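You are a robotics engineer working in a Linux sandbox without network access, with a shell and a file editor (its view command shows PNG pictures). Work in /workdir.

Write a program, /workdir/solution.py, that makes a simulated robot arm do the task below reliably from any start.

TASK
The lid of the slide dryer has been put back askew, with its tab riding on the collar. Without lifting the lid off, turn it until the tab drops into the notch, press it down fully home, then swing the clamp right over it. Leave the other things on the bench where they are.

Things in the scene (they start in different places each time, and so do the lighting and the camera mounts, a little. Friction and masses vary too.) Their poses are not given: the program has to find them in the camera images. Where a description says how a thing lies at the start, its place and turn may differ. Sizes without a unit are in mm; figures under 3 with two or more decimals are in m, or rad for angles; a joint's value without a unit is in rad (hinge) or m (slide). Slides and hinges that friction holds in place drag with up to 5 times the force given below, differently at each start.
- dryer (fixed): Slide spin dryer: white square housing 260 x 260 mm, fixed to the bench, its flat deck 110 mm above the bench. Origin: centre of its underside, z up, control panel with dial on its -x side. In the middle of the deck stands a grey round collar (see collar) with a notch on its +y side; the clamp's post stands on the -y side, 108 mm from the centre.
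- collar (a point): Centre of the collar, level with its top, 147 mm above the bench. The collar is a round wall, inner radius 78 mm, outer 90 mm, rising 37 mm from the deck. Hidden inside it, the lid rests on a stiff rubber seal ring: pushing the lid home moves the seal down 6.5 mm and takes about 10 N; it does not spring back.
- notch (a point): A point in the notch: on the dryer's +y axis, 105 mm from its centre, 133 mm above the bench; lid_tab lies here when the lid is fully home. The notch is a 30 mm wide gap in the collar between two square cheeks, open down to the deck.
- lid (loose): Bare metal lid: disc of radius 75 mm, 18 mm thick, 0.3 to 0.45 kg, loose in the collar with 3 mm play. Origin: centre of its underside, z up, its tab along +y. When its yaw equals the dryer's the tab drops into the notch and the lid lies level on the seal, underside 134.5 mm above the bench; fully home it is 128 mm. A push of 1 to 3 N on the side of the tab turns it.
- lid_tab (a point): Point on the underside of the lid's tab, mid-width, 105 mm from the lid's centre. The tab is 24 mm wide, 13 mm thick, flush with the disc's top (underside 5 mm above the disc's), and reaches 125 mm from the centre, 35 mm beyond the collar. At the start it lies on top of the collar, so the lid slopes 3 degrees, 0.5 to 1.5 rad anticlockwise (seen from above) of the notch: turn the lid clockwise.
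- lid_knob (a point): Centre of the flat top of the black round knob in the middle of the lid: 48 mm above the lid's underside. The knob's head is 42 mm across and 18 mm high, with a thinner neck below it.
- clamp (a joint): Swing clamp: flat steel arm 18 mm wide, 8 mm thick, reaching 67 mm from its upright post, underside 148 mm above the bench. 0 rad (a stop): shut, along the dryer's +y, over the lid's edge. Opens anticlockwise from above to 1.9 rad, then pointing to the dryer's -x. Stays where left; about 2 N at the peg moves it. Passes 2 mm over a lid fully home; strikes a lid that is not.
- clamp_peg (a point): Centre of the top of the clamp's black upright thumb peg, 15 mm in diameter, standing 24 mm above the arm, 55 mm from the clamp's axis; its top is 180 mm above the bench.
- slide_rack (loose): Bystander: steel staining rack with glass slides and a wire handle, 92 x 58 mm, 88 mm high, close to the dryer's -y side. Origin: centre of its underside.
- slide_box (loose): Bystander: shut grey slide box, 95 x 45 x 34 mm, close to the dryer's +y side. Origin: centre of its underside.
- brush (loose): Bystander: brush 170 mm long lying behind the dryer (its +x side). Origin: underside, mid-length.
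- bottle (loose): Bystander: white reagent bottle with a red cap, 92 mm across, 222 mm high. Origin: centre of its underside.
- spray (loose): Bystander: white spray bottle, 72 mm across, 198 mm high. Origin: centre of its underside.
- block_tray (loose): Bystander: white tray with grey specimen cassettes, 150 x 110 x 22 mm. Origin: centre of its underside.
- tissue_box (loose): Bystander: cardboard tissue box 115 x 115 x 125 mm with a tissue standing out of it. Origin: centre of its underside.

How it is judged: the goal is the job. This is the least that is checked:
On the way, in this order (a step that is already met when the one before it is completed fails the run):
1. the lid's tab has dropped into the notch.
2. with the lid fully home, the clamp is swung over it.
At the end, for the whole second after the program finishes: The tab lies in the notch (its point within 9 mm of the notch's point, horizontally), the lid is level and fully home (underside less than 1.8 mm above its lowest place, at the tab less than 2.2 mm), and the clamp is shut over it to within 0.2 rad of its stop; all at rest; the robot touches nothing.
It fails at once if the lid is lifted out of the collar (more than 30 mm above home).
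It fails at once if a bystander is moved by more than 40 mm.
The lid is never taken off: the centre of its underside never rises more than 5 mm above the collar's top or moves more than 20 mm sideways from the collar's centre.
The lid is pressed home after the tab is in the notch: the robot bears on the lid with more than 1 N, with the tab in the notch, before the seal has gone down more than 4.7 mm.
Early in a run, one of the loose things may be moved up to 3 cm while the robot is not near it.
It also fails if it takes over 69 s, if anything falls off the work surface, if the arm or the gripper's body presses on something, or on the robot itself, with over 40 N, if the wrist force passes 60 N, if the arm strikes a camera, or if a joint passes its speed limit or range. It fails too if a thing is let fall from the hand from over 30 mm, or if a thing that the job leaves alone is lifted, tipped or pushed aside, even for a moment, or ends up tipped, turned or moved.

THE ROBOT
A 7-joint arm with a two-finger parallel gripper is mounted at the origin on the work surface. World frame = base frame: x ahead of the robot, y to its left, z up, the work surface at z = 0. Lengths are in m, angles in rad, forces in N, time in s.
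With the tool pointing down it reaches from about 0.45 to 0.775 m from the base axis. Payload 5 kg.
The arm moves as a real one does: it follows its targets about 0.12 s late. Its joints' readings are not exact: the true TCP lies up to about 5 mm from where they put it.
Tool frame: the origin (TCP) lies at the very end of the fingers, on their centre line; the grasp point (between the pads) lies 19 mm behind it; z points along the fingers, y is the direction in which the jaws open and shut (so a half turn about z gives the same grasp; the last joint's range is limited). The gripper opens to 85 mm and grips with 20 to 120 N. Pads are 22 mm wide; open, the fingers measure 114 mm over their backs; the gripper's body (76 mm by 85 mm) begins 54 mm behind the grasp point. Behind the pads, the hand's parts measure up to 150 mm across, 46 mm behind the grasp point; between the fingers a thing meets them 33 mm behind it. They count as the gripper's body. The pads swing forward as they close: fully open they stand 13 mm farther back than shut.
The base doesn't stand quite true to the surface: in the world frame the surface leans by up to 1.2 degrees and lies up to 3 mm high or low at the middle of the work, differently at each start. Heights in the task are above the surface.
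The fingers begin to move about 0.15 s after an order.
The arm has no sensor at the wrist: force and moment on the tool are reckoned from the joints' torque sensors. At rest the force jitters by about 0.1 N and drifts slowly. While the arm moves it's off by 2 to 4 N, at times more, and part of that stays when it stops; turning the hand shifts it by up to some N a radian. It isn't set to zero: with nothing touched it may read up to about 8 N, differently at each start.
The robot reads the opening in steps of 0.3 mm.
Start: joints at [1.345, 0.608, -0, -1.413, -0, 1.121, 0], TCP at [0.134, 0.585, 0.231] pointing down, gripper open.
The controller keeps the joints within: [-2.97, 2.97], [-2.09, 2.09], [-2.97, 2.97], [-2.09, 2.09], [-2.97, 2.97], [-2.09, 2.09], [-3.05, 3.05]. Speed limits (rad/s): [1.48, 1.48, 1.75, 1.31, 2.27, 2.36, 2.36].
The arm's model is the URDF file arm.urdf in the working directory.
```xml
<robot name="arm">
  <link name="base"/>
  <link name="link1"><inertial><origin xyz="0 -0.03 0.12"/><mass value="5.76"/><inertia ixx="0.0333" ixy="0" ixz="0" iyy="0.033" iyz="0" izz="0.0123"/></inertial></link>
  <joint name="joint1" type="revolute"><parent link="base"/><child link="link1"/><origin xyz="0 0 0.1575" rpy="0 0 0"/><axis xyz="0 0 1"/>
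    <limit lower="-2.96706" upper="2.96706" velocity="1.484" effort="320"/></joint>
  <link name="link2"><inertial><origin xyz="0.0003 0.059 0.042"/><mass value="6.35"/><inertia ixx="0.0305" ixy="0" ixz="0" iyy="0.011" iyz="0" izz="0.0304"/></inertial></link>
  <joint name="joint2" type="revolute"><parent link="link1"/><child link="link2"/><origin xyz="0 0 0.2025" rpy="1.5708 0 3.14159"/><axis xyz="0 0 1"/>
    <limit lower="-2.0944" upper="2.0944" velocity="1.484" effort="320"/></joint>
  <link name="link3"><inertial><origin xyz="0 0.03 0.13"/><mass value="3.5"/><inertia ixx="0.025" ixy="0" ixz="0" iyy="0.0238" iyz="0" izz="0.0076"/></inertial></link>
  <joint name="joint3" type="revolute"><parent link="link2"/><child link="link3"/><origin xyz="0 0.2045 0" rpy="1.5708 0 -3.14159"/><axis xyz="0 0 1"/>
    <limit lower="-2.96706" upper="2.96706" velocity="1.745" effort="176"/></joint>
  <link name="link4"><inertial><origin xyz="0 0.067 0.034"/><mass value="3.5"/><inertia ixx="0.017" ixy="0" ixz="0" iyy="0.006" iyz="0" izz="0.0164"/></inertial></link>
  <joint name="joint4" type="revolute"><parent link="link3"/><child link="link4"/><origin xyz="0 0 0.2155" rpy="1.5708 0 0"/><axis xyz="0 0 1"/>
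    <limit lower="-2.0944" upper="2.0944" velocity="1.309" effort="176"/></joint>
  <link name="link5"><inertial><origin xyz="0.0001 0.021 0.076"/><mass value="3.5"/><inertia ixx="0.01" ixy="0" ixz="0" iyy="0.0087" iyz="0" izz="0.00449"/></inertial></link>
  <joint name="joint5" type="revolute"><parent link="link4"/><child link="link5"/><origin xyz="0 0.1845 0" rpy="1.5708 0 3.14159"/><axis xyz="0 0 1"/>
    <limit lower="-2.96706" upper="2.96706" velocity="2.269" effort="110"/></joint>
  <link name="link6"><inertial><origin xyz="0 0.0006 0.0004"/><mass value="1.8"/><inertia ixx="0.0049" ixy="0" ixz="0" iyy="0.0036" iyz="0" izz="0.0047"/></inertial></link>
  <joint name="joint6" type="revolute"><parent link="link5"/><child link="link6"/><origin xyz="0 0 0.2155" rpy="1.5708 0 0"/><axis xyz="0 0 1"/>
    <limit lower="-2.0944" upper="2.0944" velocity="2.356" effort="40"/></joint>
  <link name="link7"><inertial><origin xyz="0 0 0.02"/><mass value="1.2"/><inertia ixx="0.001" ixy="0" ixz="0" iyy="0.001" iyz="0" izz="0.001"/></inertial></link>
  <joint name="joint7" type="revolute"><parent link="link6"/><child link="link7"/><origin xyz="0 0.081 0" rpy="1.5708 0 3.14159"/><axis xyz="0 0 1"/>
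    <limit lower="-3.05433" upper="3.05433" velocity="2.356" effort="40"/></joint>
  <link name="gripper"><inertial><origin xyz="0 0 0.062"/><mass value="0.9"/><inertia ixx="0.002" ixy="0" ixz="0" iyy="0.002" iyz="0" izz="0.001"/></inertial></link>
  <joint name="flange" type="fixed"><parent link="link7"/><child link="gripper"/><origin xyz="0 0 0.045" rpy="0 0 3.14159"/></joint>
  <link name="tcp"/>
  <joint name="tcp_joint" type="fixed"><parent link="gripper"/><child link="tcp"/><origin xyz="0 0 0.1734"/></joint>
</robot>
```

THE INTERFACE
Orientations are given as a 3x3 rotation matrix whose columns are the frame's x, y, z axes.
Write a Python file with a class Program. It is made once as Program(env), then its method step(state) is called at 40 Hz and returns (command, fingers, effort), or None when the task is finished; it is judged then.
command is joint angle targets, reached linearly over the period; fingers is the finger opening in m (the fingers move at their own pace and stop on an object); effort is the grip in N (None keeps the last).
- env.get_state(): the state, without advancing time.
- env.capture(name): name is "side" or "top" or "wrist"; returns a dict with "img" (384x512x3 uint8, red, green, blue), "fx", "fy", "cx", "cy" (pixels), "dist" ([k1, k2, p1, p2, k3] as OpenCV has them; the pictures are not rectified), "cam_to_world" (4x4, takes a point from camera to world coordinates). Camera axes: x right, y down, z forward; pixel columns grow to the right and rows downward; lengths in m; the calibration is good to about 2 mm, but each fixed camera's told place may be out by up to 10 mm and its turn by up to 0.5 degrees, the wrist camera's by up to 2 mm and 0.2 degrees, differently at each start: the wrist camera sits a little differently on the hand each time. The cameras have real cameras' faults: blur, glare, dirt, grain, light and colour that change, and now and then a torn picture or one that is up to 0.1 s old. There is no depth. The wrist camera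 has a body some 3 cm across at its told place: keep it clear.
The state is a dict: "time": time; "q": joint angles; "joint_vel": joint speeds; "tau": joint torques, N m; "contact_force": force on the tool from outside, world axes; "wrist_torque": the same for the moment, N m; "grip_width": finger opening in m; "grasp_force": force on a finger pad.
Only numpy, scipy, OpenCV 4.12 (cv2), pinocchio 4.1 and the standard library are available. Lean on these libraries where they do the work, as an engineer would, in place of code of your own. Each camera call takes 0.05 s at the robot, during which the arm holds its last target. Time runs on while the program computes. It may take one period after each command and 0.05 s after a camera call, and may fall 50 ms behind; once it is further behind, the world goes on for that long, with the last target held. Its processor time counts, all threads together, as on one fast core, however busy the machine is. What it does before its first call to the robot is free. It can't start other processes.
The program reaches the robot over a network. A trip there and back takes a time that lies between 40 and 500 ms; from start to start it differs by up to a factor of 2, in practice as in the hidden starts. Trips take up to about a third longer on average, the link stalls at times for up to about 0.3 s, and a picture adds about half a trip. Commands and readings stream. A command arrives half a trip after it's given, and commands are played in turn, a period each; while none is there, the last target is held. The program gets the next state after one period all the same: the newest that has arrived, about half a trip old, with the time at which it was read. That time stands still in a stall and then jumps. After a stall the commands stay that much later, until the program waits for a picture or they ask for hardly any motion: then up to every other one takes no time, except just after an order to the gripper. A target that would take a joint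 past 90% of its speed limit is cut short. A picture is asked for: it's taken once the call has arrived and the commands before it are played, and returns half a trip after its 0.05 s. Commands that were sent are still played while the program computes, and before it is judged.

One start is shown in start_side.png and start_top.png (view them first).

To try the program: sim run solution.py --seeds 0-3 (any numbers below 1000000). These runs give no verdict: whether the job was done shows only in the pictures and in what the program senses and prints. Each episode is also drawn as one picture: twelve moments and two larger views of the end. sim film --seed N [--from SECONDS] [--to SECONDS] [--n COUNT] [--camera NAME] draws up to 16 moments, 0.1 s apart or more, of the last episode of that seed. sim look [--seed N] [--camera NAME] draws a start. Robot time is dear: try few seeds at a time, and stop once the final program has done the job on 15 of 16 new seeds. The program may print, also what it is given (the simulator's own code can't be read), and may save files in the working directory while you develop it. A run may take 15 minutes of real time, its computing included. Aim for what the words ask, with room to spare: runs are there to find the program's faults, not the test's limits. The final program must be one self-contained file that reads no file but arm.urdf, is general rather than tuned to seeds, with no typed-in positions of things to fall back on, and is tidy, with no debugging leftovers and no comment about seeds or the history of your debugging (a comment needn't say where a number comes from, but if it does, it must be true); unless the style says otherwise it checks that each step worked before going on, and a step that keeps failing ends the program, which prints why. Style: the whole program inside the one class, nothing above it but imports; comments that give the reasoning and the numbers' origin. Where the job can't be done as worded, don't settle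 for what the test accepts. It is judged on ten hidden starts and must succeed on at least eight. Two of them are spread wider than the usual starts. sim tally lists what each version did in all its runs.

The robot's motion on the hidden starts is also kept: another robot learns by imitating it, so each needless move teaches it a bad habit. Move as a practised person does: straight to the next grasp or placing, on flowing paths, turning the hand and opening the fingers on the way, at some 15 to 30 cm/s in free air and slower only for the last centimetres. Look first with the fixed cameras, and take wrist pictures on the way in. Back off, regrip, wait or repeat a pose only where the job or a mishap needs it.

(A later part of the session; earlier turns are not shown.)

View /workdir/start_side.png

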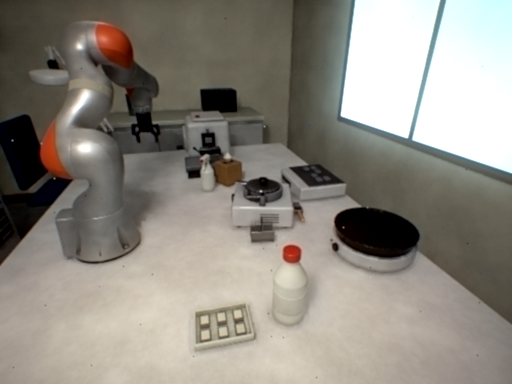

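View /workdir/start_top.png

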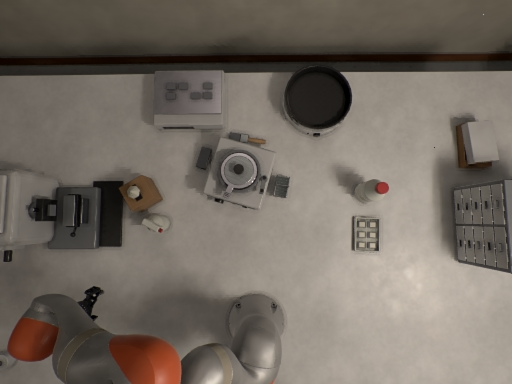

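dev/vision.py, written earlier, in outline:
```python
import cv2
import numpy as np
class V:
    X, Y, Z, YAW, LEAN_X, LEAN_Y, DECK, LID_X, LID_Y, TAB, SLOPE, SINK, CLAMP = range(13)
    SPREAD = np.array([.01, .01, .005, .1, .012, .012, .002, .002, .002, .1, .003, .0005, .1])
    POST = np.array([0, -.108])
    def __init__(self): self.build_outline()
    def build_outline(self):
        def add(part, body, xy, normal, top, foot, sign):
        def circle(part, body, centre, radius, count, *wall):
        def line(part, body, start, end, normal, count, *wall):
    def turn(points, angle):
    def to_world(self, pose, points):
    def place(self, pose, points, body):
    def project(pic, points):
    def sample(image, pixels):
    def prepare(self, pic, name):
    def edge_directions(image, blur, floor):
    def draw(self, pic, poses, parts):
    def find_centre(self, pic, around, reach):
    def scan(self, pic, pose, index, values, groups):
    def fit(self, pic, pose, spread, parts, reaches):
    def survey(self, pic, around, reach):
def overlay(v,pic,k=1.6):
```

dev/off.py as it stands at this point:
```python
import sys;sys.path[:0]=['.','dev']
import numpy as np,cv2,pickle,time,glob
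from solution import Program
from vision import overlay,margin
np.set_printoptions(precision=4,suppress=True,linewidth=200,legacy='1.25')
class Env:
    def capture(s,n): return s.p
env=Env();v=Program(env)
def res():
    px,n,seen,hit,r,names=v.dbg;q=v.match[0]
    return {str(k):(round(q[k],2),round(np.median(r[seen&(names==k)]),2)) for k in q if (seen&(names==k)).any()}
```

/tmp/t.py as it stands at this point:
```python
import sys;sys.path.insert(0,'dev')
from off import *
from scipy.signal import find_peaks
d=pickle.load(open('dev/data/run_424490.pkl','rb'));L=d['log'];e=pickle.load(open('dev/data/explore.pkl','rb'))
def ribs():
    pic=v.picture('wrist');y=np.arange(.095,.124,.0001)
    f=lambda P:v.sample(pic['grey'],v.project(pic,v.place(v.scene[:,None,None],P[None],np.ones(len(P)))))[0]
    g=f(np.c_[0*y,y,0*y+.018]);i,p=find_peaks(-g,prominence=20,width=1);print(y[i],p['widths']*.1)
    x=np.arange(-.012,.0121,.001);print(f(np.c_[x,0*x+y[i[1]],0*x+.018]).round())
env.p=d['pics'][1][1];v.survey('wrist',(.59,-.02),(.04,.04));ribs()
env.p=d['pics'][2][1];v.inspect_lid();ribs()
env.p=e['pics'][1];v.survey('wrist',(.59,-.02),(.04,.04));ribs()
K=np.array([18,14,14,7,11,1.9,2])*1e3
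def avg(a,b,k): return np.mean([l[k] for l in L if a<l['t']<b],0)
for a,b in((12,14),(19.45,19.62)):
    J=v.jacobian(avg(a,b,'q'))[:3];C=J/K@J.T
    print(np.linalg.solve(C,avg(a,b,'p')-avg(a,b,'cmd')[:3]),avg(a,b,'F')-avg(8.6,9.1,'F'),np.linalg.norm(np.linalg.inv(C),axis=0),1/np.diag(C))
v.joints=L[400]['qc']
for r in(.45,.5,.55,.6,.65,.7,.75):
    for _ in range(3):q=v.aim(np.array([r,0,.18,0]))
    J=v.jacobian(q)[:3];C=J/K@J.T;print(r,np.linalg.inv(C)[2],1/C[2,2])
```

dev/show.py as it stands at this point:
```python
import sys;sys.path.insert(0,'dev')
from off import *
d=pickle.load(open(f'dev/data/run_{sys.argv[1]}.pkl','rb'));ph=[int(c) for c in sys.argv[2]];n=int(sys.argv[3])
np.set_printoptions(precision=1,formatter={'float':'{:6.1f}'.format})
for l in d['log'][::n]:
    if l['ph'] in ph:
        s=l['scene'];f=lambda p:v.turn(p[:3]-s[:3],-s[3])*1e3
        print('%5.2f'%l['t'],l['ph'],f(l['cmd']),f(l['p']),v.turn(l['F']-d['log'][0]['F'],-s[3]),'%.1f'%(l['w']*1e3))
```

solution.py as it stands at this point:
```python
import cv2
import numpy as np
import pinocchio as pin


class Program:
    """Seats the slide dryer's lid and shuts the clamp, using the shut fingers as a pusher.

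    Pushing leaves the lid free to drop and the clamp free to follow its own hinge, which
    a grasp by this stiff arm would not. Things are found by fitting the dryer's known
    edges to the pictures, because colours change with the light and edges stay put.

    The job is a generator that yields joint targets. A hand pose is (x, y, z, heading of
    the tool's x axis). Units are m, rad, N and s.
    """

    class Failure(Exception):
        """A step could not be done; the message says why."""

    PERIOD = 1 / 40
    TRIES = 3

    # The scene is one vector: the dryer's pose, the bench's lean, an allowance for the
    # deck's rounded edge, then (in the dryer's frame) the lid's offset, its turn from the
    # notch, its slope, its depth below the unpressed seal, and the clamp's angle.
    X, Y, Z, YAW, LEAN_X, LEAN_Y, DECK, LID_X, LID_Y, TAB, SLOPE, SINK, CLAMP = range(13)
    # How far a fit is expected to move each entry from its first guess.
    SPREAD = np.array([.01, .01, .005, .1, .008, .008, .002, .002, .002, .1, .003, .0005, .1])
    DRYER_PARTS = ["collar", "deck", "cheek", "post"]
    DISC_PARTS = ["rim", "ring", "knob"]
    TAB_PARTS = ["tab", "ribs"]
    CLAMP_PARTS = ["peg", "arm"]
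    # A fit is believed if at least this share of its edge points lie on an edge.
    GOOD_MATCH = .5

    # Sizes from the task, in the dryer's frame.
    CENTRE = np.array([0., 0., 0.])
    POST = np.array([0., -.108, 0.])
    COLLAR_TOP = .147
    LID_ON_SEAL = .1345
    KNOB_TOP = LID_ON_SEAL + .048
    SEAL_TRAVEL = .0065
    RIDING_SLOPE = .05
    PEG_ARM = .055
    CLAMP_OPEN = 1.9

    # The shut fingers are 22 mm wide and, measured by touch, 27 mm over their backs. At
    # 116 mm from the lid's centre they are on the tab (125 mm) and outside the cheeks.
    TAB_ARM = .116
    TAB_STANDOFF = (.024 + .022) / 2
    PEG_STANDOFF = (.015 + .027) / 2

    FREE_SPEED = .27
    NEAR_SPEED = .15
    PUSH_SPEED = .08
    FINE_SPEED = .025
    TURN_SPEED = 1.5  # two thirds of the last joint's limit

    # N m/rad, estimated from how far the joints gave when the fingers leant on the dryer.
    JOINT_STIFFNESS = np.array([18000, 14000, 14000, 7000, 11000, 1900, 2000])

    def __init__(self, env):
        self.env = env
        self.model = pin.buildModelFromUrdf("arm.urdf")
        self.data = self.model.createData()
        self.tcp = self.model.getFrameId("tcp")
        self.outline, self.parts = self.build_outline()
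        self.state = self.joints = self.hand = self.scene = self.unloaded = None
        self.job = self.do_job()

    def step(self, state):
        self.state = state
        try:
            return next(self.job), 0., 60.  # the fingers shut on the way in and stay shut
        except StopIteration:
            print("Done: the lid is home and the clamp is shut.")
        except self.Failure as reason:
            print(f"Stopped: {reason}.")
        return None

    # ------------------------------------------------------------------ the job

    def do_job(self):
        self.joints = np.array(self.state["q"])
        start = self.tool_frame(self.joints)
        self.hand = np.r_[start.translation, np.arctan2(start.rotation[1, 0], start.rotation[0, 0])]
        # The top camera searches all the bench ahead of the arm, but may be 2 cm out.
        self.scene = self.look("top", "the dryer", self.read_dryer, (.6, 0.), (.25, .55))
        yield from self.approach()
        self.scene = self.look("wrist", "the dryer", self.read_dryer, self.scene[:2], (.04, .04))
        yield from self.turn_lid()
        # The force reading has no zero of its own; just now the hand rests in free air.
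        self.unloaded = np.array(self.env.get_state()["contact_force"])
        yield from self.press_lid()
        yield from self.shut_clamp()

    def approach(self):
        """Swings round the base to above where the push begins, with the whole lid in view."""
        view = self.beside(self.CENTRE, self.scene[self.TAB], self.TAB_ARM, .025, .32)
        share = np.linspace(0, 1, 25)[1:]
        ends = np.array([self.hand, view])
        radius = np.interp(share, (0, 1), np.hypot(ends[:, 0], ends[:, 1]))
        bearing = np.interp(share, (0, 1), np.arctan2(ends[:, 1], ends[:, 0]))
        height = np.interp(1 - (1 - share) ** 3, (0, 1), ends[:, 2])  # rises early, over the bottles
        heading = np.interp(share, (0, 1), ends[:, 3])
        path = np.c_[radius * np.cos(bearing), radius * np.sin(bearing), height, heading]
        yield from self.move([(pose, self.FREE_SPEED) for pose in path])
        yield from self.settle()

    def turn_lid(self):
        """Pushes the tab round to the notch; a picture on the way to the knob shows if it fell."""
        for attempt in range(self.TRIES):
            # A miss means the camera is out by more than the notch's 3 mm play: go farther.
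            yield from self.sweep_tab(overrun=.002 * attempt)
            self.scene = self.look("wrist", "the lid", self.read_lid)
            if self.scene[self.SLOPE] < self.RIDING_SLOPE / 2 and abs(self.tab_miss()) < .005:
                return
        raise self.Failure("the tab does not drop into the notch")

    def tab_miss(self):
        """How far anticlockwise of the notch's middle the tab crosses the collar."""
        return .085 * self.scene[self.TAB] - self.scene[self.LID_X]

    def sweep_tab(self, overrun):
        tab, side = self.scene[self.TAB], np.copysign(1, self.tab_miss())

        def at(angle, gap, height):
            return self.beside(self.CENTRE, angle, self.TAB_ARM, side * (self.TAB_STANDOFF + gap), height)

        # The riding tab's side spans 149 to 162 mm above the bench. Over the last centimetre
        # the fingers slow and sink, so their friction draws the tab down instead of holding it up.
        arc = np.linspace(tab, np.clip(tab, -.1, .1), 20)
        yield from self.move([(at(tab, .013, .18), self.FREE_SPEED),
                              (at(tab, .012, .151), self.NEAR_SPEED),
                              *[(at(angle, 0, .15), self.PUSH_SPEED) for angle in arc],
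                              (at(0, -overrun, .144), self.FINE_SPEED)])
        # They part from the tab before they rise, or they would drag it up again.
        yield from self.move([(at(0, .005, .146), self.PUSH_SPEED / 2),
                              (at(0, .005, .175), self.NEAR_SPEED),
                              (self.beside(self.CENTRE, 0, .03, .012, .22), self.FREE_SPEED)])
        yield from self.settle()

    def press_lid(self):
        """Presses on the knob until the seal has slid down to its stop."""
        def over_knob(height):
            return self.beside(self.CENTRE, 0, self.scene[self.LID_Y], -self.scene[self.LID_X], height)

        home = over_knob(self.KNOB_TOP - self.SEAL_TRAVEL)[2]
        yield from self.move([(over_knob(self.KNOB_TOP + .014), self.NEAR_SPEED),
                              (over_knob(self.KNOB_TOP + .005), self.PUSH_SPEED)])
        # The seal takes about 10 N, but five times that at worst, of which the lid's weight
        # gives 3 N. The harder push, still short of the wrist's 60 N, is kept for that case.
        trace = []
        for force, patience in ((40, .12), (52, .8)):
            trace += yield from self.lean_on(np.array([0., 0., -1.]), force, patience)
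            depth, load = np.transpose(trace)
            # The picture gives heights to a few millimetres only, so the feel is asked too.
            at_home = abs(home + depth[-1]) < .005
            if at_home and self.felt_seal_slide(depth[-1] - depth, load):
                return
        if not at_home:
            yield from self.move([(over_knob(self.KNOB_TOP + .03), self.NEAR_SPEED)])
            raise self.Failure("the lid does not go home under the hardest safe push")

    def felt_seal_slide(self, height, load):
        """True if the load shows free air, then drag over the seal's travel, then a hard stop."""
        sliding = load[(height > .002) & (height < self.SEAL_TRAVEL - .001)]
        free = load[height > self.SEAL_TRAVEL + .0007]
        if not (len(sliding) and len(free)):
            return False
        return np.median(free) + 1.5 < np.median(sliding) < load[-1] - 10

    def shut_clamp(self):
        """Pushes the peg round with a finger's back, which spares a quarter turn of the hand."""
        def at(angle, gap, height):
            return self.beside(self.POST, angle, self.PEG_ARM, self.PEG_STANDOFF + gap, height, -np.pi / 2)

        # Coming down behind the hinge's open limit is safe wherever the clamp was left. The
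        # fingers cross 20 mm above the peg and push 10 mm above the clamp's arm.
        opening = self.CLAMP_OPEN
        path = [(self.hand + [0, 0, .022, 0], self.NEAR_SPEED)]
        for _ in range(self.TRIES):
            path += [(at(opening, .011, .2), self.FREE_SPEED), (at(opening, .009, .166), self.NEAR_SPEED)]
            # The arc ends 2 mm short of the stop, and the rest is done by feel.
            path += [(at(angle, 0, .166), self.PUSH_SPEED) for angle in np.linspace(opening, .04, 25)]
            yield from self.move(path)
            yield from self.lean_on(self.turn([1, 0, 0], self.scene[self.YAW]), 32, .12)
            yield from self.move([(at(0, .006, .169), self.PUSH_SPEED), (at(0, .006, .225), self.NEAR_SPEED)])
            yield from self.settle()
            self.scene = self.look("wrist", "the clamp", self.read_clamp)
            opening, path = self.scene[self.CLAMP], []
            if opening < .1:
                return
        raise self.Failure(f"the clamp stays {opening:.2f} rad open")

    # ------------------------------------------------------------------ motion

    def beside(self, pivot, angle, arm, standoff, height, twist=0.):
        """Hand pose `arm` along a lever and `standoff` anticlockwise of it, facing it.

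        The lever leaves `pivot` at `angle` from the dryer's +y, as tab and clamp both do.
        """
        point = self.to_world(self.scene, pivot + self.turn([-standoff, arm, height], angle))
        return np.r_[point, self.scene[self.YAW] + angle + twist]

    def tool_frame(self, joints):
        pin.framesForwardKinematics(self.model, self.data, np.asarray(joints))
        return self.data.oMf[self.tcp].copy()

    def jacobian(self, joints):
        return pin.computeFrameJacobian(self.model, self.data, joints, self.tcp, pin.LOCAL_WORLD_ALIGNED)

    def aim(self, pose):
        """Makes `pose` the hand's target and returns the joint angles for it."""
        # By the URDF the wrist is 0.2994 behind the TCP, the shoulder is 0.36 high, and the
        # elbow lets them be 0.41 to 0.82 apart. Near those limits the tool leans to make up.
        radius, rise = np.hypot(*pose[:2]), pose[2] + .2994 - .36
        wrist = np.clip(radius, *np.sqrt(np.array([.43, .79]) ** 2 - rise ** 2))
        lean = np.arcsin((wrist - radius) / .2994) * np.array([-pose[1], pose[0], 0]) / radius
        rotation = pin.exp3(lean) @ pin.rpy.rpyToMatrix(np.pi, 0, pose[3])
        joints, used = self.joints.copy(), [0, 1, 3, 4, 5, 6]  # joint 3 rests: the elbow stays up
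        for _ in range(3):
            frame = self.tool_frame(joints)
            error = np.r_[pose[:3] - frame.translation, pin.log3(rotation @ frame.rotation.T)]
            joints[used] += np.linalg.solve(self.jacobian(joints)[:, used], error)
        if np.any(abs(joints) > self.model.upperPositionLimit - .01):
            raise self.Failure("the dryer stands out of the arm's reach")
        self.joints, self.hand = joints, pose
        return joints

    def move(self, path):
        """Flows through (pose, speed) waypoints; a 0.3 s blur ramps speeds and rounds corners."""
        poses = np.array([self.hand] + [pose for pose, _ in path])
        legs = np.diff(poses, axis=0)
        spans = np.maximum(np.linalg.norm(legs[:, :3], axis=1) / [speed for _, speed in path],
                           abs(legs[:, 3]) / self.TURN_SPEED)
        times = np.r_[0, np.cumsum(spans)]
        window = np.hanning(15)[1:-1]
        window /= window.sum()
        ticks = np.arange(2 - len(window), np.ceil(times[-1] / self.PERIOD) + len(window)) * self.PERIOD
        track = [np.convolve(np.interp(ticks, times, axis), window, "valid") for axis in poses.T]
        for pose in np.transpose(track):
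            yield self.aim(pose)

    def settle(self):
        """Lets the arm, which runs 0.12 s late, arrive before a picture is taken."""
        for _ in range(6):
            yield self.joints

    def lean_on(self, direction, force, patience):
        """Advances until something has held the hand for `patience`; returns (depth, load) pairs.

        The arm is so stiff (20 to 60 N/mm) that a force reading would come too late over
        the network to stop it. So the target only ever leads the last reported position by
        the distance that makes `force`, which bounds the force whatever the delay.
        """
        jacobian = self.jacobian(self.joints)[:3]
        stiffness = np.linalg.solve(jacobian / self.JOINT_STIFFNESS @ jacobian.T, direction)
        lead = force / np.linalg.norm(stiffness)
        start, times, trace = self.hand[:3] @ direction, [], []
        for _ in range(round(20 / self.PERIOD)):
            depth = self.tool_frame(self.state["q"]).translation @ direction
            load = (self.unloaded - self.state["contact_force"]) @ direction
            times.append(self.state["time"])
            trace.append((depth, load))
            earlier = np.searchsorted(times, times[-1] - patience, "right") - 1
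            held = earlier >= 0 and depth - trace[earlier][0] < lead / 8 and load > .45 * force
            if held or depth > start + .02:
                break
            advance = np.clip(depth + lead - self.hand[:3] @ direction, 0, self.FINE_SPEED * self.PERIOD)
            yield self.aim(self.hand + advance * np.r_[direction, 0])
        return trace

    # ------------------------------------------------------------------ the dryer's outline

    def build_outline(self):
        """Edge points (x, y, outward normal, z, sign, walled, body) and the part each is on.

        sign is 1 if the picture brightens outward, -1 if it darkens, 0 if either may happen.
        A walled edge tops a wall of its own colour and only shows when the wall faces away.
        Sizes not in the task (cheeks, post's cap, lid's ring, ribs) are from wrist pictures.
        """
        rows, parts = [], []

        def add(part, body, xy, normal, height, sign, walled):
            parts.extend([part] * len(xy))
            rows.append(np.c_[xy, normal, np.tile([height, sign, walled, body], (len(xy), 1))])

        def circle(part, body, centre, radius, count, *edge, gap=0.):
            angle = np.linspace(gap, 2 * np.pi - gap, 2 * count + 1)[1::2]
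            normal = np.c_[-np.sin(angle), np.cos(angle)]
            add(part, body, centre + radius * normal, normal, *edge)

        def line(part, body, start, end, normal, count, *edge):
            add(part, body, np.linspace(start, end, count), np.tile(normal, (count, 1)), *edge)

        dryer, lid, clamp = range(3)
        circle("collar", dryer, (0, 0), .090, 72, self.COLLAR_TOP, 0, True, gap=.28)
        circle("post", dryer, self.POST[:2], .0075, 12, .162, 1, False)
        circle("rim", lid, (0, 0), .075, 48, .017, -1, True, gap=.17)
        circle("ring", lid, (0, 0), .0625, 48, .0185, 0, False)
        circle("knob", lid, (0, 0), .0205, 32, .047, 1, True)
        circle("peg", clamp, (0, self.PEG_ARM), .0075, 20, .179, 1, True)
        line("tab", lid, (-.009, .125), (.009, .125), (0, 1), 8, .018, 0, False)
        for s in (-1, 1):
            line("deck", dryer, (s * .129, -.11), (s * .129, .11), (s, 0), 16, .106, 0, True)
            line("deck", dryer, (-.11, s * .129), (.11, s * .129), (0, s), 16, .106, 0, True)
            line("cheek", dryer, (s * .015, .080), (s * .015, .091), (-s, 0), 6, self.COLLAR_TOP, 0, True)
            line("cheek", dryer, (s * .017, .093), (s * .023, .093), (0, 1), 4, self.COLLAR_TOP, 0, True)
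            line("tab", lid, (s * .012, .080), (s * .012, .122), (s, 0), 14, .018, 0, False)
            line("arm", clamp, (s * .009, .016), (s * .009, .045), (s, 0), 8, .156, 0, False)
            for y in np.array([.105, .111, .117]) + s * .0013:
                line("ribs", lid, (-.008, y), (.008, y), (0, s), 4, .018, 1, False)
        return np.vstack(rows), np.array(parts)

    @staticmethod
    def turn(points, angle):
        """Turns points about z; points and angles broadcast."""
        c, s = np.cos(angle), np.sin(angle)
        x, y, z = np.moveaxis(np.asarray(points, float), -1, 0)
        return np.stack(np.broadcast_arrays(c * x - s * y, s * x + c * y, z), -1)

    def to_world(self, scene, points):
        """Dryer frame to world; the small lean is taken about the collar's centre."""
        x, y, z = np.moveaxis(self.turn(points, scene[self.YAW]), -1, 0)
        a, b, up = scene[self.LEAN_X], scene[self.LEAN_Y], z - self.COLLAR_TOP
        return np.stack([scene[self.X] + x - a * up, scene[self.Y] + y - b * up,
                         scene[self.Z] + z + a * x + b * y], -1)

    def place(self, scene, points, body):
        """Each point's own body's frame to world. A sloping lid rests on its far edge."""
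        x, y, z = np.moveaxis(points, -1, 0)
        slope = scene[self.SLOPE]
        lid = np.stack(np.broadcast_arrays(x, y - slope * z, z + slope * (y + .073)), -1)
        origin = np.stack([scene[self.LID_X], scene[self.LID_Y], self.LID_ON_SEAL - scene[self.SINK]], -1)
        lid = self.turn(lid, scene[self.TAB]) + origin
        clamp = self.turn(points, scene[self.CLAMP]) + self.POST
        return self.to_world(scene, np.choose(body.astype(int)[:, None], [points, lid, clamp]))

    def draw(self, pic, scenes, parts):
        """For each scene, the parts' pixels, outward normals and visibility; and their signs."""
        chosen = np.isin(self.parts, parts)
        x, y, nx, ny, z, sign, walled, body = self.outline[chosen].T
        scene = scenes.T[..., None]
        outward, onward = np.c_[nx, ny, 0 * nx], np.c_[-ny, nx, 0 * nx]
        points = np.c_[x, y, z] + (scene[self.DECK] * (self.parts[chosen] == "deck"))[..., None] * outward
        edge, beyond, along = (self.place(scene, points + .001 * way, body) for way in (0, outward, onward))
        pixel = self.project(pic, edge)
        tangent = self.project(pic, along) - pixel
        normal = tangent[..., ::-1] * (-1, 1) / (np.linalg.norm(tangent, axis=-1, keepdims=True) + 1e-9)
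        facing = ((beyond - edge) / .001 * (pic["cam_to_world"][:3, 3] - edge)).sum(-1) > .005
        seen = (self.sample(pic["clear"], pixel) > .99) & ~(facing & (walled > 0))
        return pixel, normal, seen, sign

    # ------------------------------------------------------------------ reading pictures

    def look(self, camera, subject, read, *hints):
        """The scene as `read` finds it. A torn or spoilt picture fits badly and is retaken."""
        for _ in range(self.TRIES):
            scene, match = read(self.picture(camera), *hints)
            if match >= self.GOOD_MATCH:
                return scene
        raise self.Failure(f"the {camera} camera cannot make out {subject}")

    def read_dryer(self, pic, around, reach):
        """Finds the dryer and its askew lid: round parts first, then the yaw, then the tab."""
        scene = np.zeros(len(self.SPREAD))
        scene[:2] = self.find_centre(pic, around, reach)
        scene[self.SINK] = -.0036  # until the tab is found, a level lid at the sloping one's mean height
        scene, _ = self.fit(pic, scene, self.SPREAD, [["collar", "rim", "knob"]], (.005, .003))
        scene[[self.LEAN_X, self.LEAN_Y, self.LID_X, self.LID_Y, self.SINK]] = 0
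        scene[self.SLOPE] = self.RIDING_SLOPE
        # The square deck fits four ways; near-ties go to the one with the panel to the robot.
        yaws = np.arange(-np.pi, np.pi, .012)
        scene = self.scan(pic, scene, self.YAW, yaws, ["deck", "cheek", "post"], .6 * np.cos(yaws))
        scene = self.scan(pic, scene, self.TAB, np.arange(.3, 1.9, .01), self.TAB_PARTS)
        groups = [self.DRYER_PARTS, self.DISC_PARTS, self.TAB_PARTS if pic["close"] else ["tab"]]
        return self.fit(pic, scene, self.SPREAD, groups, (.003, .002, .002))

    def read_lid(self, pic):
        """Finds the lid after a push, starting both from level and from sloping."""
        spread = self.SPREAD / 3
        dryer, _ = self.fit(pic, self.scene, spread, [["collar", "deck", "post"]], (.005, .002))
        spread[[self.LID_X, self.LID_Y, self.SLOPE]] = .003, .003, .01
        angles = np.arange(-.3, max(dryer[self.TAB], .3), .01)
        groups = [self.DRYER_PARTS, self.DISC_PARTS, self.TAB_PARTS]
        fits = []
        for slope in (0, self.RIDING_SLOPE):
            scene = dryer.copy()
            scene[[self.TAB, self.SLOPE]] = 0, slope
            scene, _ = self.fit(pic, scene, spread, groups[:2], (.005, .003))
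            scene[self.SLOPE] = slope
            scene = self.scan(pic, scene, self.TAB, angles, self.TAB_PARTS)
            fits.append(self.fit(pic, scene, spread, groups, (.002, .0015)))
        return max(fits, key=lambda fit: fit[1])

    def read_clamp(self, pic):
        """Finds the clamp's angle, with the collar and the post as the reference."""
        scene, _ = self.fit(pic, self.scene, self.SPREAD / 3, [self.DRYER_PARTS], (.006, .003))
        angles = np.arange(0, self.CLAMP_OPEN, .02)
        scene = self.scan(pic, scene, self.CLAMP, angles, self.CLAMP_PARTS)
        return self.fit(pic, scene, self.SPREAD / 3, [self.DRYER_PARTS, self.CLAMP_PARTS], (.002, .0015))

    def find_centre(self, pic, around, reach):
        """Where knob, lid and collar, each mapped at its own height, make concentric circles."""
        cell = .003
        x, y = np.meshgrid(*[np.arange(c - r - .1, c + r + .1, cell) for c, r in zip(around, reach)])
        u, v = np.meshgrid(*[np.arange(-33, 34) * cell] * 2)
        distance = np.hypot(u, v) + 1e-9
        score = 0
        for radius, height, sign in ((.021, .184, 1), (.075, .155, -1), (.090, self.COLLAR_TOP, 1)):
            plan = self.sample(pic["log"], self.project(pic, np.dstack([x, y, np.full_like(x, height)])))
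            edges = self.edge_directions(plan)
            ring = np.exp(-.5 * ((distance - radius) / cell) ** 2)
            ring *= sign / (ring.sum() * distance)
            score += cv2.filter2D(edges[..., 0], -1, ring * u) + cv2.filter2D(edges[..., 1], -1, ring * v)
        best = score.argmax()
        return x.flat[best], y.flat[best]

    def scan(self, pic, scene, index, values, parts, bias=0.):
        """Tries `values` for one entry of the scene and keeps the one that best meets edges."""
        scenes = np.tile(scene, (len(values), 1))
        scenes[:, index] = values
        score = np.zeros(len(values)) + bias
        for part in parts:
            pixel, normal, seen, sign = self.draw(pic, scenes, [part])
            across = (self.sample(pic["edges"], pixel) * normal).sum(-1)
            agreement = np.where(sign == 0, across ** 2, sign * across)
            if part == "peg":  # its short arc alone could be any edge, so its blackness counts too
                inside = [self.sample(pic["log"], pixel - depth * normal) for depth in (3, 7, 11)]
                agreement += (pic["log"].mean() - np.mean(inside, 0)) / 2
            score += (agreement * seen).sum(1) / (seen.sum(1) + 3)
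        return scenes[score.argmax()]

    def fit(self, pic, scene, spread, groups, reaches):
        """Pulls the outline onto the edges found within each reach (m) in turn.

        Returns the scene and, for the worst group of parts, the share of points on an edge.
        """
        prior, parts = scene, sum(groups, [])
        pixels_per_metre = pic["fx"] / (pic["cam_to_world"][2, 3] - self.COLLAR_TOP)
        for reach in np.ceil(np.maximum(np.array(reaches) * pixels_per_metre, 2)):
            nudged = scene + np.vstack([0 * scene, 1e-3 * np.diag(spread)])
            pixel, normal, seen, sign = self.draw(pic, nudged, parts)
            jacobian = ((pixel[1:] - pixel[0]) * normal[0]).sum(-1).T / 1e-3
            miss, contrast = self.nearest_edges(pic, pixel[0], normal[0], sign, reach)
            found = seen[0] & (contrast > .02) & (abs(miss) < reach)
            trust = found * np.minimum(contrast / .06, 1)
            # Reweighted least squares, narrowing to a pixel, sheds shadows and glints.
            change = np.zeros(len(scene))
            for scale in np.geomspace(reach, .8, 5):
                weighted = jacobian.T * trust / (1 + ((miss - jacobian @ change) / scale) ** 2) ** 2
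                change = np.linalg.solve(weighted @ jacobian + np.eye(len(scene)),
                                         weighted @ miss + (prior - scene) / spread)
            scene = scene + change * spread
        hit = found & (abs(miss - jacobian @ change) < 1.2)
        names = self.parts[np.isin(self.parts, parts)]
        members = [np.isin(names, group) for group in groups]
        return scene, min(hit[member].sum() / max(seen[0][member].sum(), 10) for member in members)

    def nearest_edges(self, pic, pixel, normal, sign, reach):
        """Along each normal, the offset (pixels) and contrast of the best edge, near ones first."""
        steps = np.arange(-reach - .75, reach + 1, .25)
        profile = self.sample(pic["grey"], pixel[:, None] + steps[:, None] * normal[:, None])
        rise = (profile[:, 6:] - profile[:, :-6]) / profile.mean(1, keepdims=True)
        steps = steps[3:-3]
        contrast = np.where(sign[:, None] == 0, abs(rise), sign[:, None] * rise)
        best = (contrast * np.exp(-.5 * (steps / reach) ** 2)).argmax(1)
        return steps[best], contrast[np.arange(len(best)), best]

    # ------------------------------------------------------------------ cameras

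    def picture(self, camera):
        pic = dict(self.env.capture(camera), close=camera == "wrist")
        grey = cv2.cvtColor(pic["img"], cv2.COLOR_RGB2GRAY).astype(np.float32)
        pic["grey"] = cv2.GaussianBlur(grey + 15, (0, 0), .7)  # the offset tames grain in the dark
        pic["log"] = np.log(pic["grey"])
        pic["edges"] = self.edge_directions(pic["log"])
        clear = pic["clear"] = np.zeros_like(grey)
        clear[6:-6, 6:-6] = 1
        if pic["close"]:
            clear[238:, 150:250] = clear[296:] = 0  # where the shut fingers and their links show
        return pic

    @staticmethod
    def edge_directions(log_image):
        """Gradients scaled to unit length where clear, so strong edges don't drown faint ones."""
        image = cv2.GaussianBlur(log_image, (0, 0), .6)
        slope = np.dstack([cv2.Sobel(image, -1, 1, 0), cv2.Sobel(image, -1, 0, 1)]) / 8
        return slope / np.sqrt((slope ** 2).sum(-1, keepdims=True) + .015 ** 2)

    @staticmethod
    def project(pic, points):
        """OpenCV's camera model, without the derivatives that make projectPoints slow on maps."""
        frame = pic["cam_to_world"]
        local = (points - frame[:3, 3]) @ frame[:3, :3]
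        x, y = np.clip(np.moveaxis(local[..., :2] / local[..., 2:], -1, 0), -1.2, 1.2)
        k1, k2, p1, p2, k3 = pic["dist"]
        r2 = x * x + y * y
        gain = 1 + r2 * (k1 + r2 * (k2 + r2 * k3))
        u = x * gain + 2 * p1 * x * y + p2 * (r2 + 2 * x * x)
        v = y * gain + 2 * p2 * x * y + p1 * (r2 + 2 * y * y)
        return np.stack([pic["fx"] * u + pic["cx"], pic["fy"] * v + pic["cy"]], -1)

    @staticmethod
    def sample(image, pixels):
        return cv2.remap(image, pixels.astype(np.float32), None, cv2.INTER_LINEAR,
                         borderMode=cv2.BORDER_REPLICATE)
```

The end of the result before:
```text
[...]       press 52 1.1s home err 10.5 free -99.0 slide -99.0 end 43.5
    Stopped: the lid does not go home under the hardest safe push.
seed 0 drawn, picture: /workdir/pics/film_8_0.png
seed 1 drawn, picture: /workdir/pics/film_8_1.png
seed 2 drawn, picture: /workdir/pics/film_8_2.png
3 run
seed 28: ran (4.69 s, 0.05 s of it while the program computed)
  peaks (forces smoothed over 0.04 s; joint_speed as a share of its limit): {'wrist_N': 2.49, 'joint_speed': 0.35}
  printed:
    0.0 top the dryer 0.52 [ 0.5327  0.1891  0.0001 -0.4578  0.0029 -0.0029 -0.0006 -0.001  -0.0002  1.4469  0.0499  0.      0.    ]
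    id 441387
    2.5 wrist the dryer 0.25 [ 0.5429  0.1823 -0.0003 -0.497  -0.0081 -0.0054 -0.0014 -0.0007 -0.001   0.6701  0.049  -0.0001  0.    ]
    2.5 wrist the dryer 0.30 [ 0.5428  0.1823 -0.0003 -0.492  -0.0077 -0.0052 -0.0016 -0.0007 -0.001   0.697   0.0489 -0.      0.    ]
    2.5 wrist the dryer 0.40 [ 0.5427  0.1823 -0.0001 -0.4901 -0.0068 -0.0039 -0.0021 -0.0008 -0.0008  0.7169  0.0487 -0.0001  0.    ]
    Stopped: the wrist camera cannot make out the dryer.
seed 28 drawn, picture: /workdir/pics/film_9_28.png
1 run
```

```bash
cd /workdir; cat > dev/off.py <<'E'
import sys;sys.path[:0]=['.','dev']
import numpy as np,cv2,pickle,time,glob
from vision import overlay,margin
np.set_printoptions(precision=4,suppress=True,linewidth=200,legacy='1.25')
src=open('solution.py').read()
src=src.replace("        members = [","        self.dbg=(pixel[0],normal[0],seen[0],hit,miss-jacobian@change,names);self.dbgs[scene.tobytes()]=self.dbg\n        members = [")
src=src.replace("        return scenes[score.argmax()]","        self.scans[index]=score\n        return scenes[score.argmax()]")
exec(src)
class Env:
    def capture(s,n): return s.p
env=Env();v=Program(env);v.scans={};v.dbgs={}
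def res():
    px,n,seen,hit,r,names=v.dbg
    return ' '.join('%s %d/%d'%(k,hit[names==k].sum(),seen[names==k].sum()) for k in dict.fromkeys(names))
def load(i): return pickle.load(open(f'dev/data/run_{i}.pkl','rb'))
E
cat > /tmp/t.py <<'E'
import sys;sys.path.insert(0,'dev')
from off import *
I=[]
for i in(434237,441387,448343,448132):
    d=load(i);env.p=d['pics'][0][1];s,m=v.read_dryer(v.picture('top'),(.6,0),(.25,.55));print(res())
    env.p=d['pics'][1][1];s,m=v.read_dryer(v.picture('wrist'),s[:2],(.04,.04));print(s,m,res(),margin(v.scans[3]));I.append(overlay(v,env.p))
cv2.imwrite('/tmp/a.png',np.vstack([np.hstack(I[:2]),np.hstack(I[2:])]))
E
python3 /tmp/t.py; python3 dev/show.py 448343 3 3 | tail -48
```

View /tmp/a.png

```text
collar 41/47 post 12/12 rim 28/30 ring 22/48 knob 17/17 tab 36/36 deck 47/48 cheek 14/14
[ 0.5944  0.0277 -0.0023  0.1914  0.009   0.011   0.0013 -0.0012 -0.0013  1.8798  0.0472  0.0003  0.    ] 0.38333333333333336 collar 56/59 post 4/8 rim 18/36 ring 28/48 knob 9/19 tab 15/36 deck 16/45 cheek 8/14 ribs 8/24 (1.57, 1.55)
collar 38/43 post 12/12 rim 28/28 ring 3/48 knob 17/17 tab 36/36 deck 47/48 cheek 9/14
[ 0.5429  0.1823 -0.0003 -0.497  -0.0081 -0.0054 -0.0014 -0.0007 -0.001   0.6701  0.049  -0.0001  0.    ] 0.25 collar 48/55 post 10/12 rim 34/35 ring 40/48 knob 17/17 tab 12/36 deck 21/41 cheek 7/14 ribs 3/24 (1.96, 1.46)
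collar 47/56 post 12/12 rim 34/34 ring 38/48 knob 18/18 tab 31/36 deck 64/64 cheek 14/14
[ 0.5563 -0.035   0.0012 -0.4761 -0.002   0.0168 -0.0006 -0.0001 -0.0006  1.2271  0.049   0.0004  0.    ] 0.6833333333333333 collar 55/60 post 8/12 rim 36/36 ring 45/48 knob 18/18 tab 17/36 deck 43/52 cheek 14/14 ribs 24/24 (2.42, 1.35)
collar 44/45 post 12/12 rim 30/30 ring 7/48 knob 17/17 tab 27/36 deck 47/48 cheek 14/14
[ 0.6515  0.0233 -0.0025  0.4588 -0.0127 -0.0003 -0.0006 -0.0002 -0.0003  0.9111  0.05    0.0004  0.    ] 0.7666666666666667 collar 58/59 post 8/12 rim 34/34 ring 46/48 knob 17/17 tab 22/36 deck 30/46 cheek 5/6 ribs 24/24 (2.12, 1.39)
13.88 3 [ -52.9  -83.3  165.1] [ -58.3 -105.3  164.7] [   0.4   -9.5   -1.3] -0.0
13.96 3 [ -50.0  -78.0  165.2] [ -57.6  -98.8  164.8] [  -1.5  -11.9   -0.2] -0.0
14.03 3 [ -46.7  -73.1  165.2] [ -56.4  -93.0  164.8] [  -1.9  -10.7   -1.2] -0.0
14.11 3 [ -42.9  -68.5  165.3] [ -54.6  -87.3  164.9] [  -3.0  -11.4   -1.0] -0.0
14.18 3 [ -38.6  -64.3  165.3] [ -52.2  -81.9  164.9] [  -2.5  -12.1   -0.4] -0.0
14.26 3 [ -33.9  -60.6  165.3] [ -49.3  -76.7  165.0] [  -6.2   -9.6   -1.0] -0.0
14.32 3 [ -29.1  -57.5  165.3] [ -46.7  -72.8  165.0] [  -5.4   -9.3   -0.1] -0.0
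14.41 3 [ -25.2  -55.3  165.3] [ -41.9  -67.3  165.1] [  -5.7   -7.0   -0.9] -0.0
14.47 3 [ -23.4  -54.4  165.3] [ -38.6  -64.0  165.1] [  -6.9   -6.0    0.1] -0.0
14.55 3 [ -23.0  -54.2  165.3] [ -33.4  -59.9  165.1] [  -8.6   -6.2   -1.5] -0.0
14.63 3 [ -23.0  -54.2  165.3] [ -28.6  -56.8  165.1] [  -6.9   -4.6   -2.3] -0.0
14.71 3 [ -23.0  -54.2  165.3] [ -25.6  -55.1  165.1] [  -8.1   -6.4   -1.2] -0.0
14.78 3 [ -22.9  -54.2  165.3] [ -24.4  -54.5  165.1] [  -6.1   -4.6   -1.6] -0.0
14.86 3 [ -22.4  -54.2  165.3] [ -23.8  -54.2  165.1] [  -6.1   -6.4   -0.8] -0.0
14.93 3 [ -22.3  -54.2  165.3] [ -23.7  -54.2  165.1] [  -5.6   -6.0   -1.5] -0.0
15.00 3 [ -22.1  -54.2  165.3] [ -23.5  -54.2  165.1] [  -6.5   -6.0   -1.6] -0.0
15.08 3 [ -21.7  -54.2  165.3] [ -23.2  -54.1  165.1] [  -6.6   -6.2   -0.9] -0.0
15.13 3 [ -21.6  -54.2  165.3] [ -23.0  -54.1  165.1] [  -7.1   -6.4   -0.7] -0.0
15.22 3 [ -21.4  -54.2  165.3] [ -22.8  -54.1  165.1] [  -7.0   -6.5   -0.4] -0.0
15.31 3 [ -21.1  -54.2  165.3] [ -22.5  -54.1  165.1] [  -6.2   -6.1   -0.7] -0.0
15.38 3 [ -20.9  -54.2  165.3] [ -22.3  -54.0  165.1] [  -6.6   -6.0   -1.3] -0.0
15.46 3 [ -20.7  -54.2  165.3] [ -22.2  -54.0  165.1] [  -7.1   -5.6   -1.3] -0.0
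15.51 3 [ -20.6  -54.2  165.3] [ -22.0  -54.0  165.1] [  -7.4   -5.7   -1.5] -0.0
15.58 3 [ -20.3  -54.2  165.3] [ -21.7  -54.0  165.1] [  -6.3   -5.2   -1.8] -0.0
15.68 3 [ -20.0  -54.2  165.3] [ -21.5  -54.0  165.1] [  -5.7   -3.7   -2.0] -0.0
15.75 3 [ -19.8  -54.2  165.3] [ -21.3  -53.9  165.2] [  -5.6   -3.0   -1.9] -0.0
15.82 3 [ -19.7  -54.2  165.3] [ -21.1  -53.9  165.2] [  -6.6   -3.0   -2.3] -0.0
15.91 3 [ -19.4  -54.2  165.3] [ -20.8  -53.9  165.2] [  -7.8   -2.1   -1.9] -0.0
15.97 3 [ -19.2  -54.2  165.3] [ -20.6  -53.9  165.2] [  -7.3   -1.2   -2.0] -0.0
16.04 3 [ -19.0  -54.2  165.3] [ -20.4  -53.9  165.2] [  -7.2   -1.5   -1.9] -0.0
16.13 3 [ -18.7  -54.2  165.3] [ -20.2  -53.8  165.2] [  -8.2   -0.9   -1.8] -0.0
16.20 3 [ -18.5  -54.2  165.3] [ -20.0  -53.8  165.2] [  -7.5   -0.9   -2.0] -0.0
16.27 3 [ -18.3  -54.2  165.3] [ -19.7  -53.8  165.2] [  -7.8   -0.4   -1.2] -0.0
16.35 3 [ -18.0  -54.2  165.3] [ -19.5  -53.8  165.2] [  -9.7   -1.2   -0.7] -0.0
16.40 3 [ -18.0  -54.2  165.3] [ -19.4  -53.8  165.1] [ -10.6   -1.1   -0.8] -0.0
16.50 3 [ -17.9  -54.2  165.3] [ -19.3  -53.8  165.1] [ -11.9   -0.0   -0.4] -0.0
16.57 3 [ -18.5  -54.1  165.5] [ -19.2  -53.8  165.1] [ -13.0    0.3    0.3] -0.0
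16.65 3 [ -20.8  -53.9  166.6] [ -19.2  -53.8  165.1] [ -14.6    0.4    0.6] -0.0
16.73 3 [ -24.2  -53.6  170.2] [ -19.2  -53.8  165.1] [ -14.7    0.3    0.3] -0.0
16.81 3 [ -26.3  -53.6  177.7] [ -19.5  -53.7  165.3] [  -7.3   -0.5   -5.2] -0.0
16.88 3 [ -26.6  -53.7  188.2] [ -20.6  -53.9  166.3] [   2.8   -8.1   -0.5] -0.0
16.95 3 [ -26.6  -53.9  199.4] [ -22.7  -53.8  168.8] [   0.4   -9.4   -4.0] 0.0
17.02 3 [ -26.5  -54.0  210.4] [ -24.9  -53.7  173.7] [  -1.2   -7.0   -0.6] 0.0
17.11 3 [ -26.4  -54.2  219.1] [ -26.3  -53.6  183.6] [  -0.0   -7.8   -1.1] 0.0
17.18 3 [ -26.4  -54.2  223.5] [ -26.4  -53.8  193.8] [  -0.2   -6.3   -3.3] 0.0
17.24 3 [ -26.4  -54.3  224.4] [ -26.4  -53.9  202.2] [  -0.1   -8.9   -1.6] 0.0
17.32 3 [ -26.4  -54.3  224.4] [ -26.3  -54.0  213.1] [   1.1   -8.3   -0.6] 0.0
17.39 3 [ -26.4  -54.3  224.4] [ -26.2  -54.1  219.3] [   2.1   -8.4    0.0] 0.0
```

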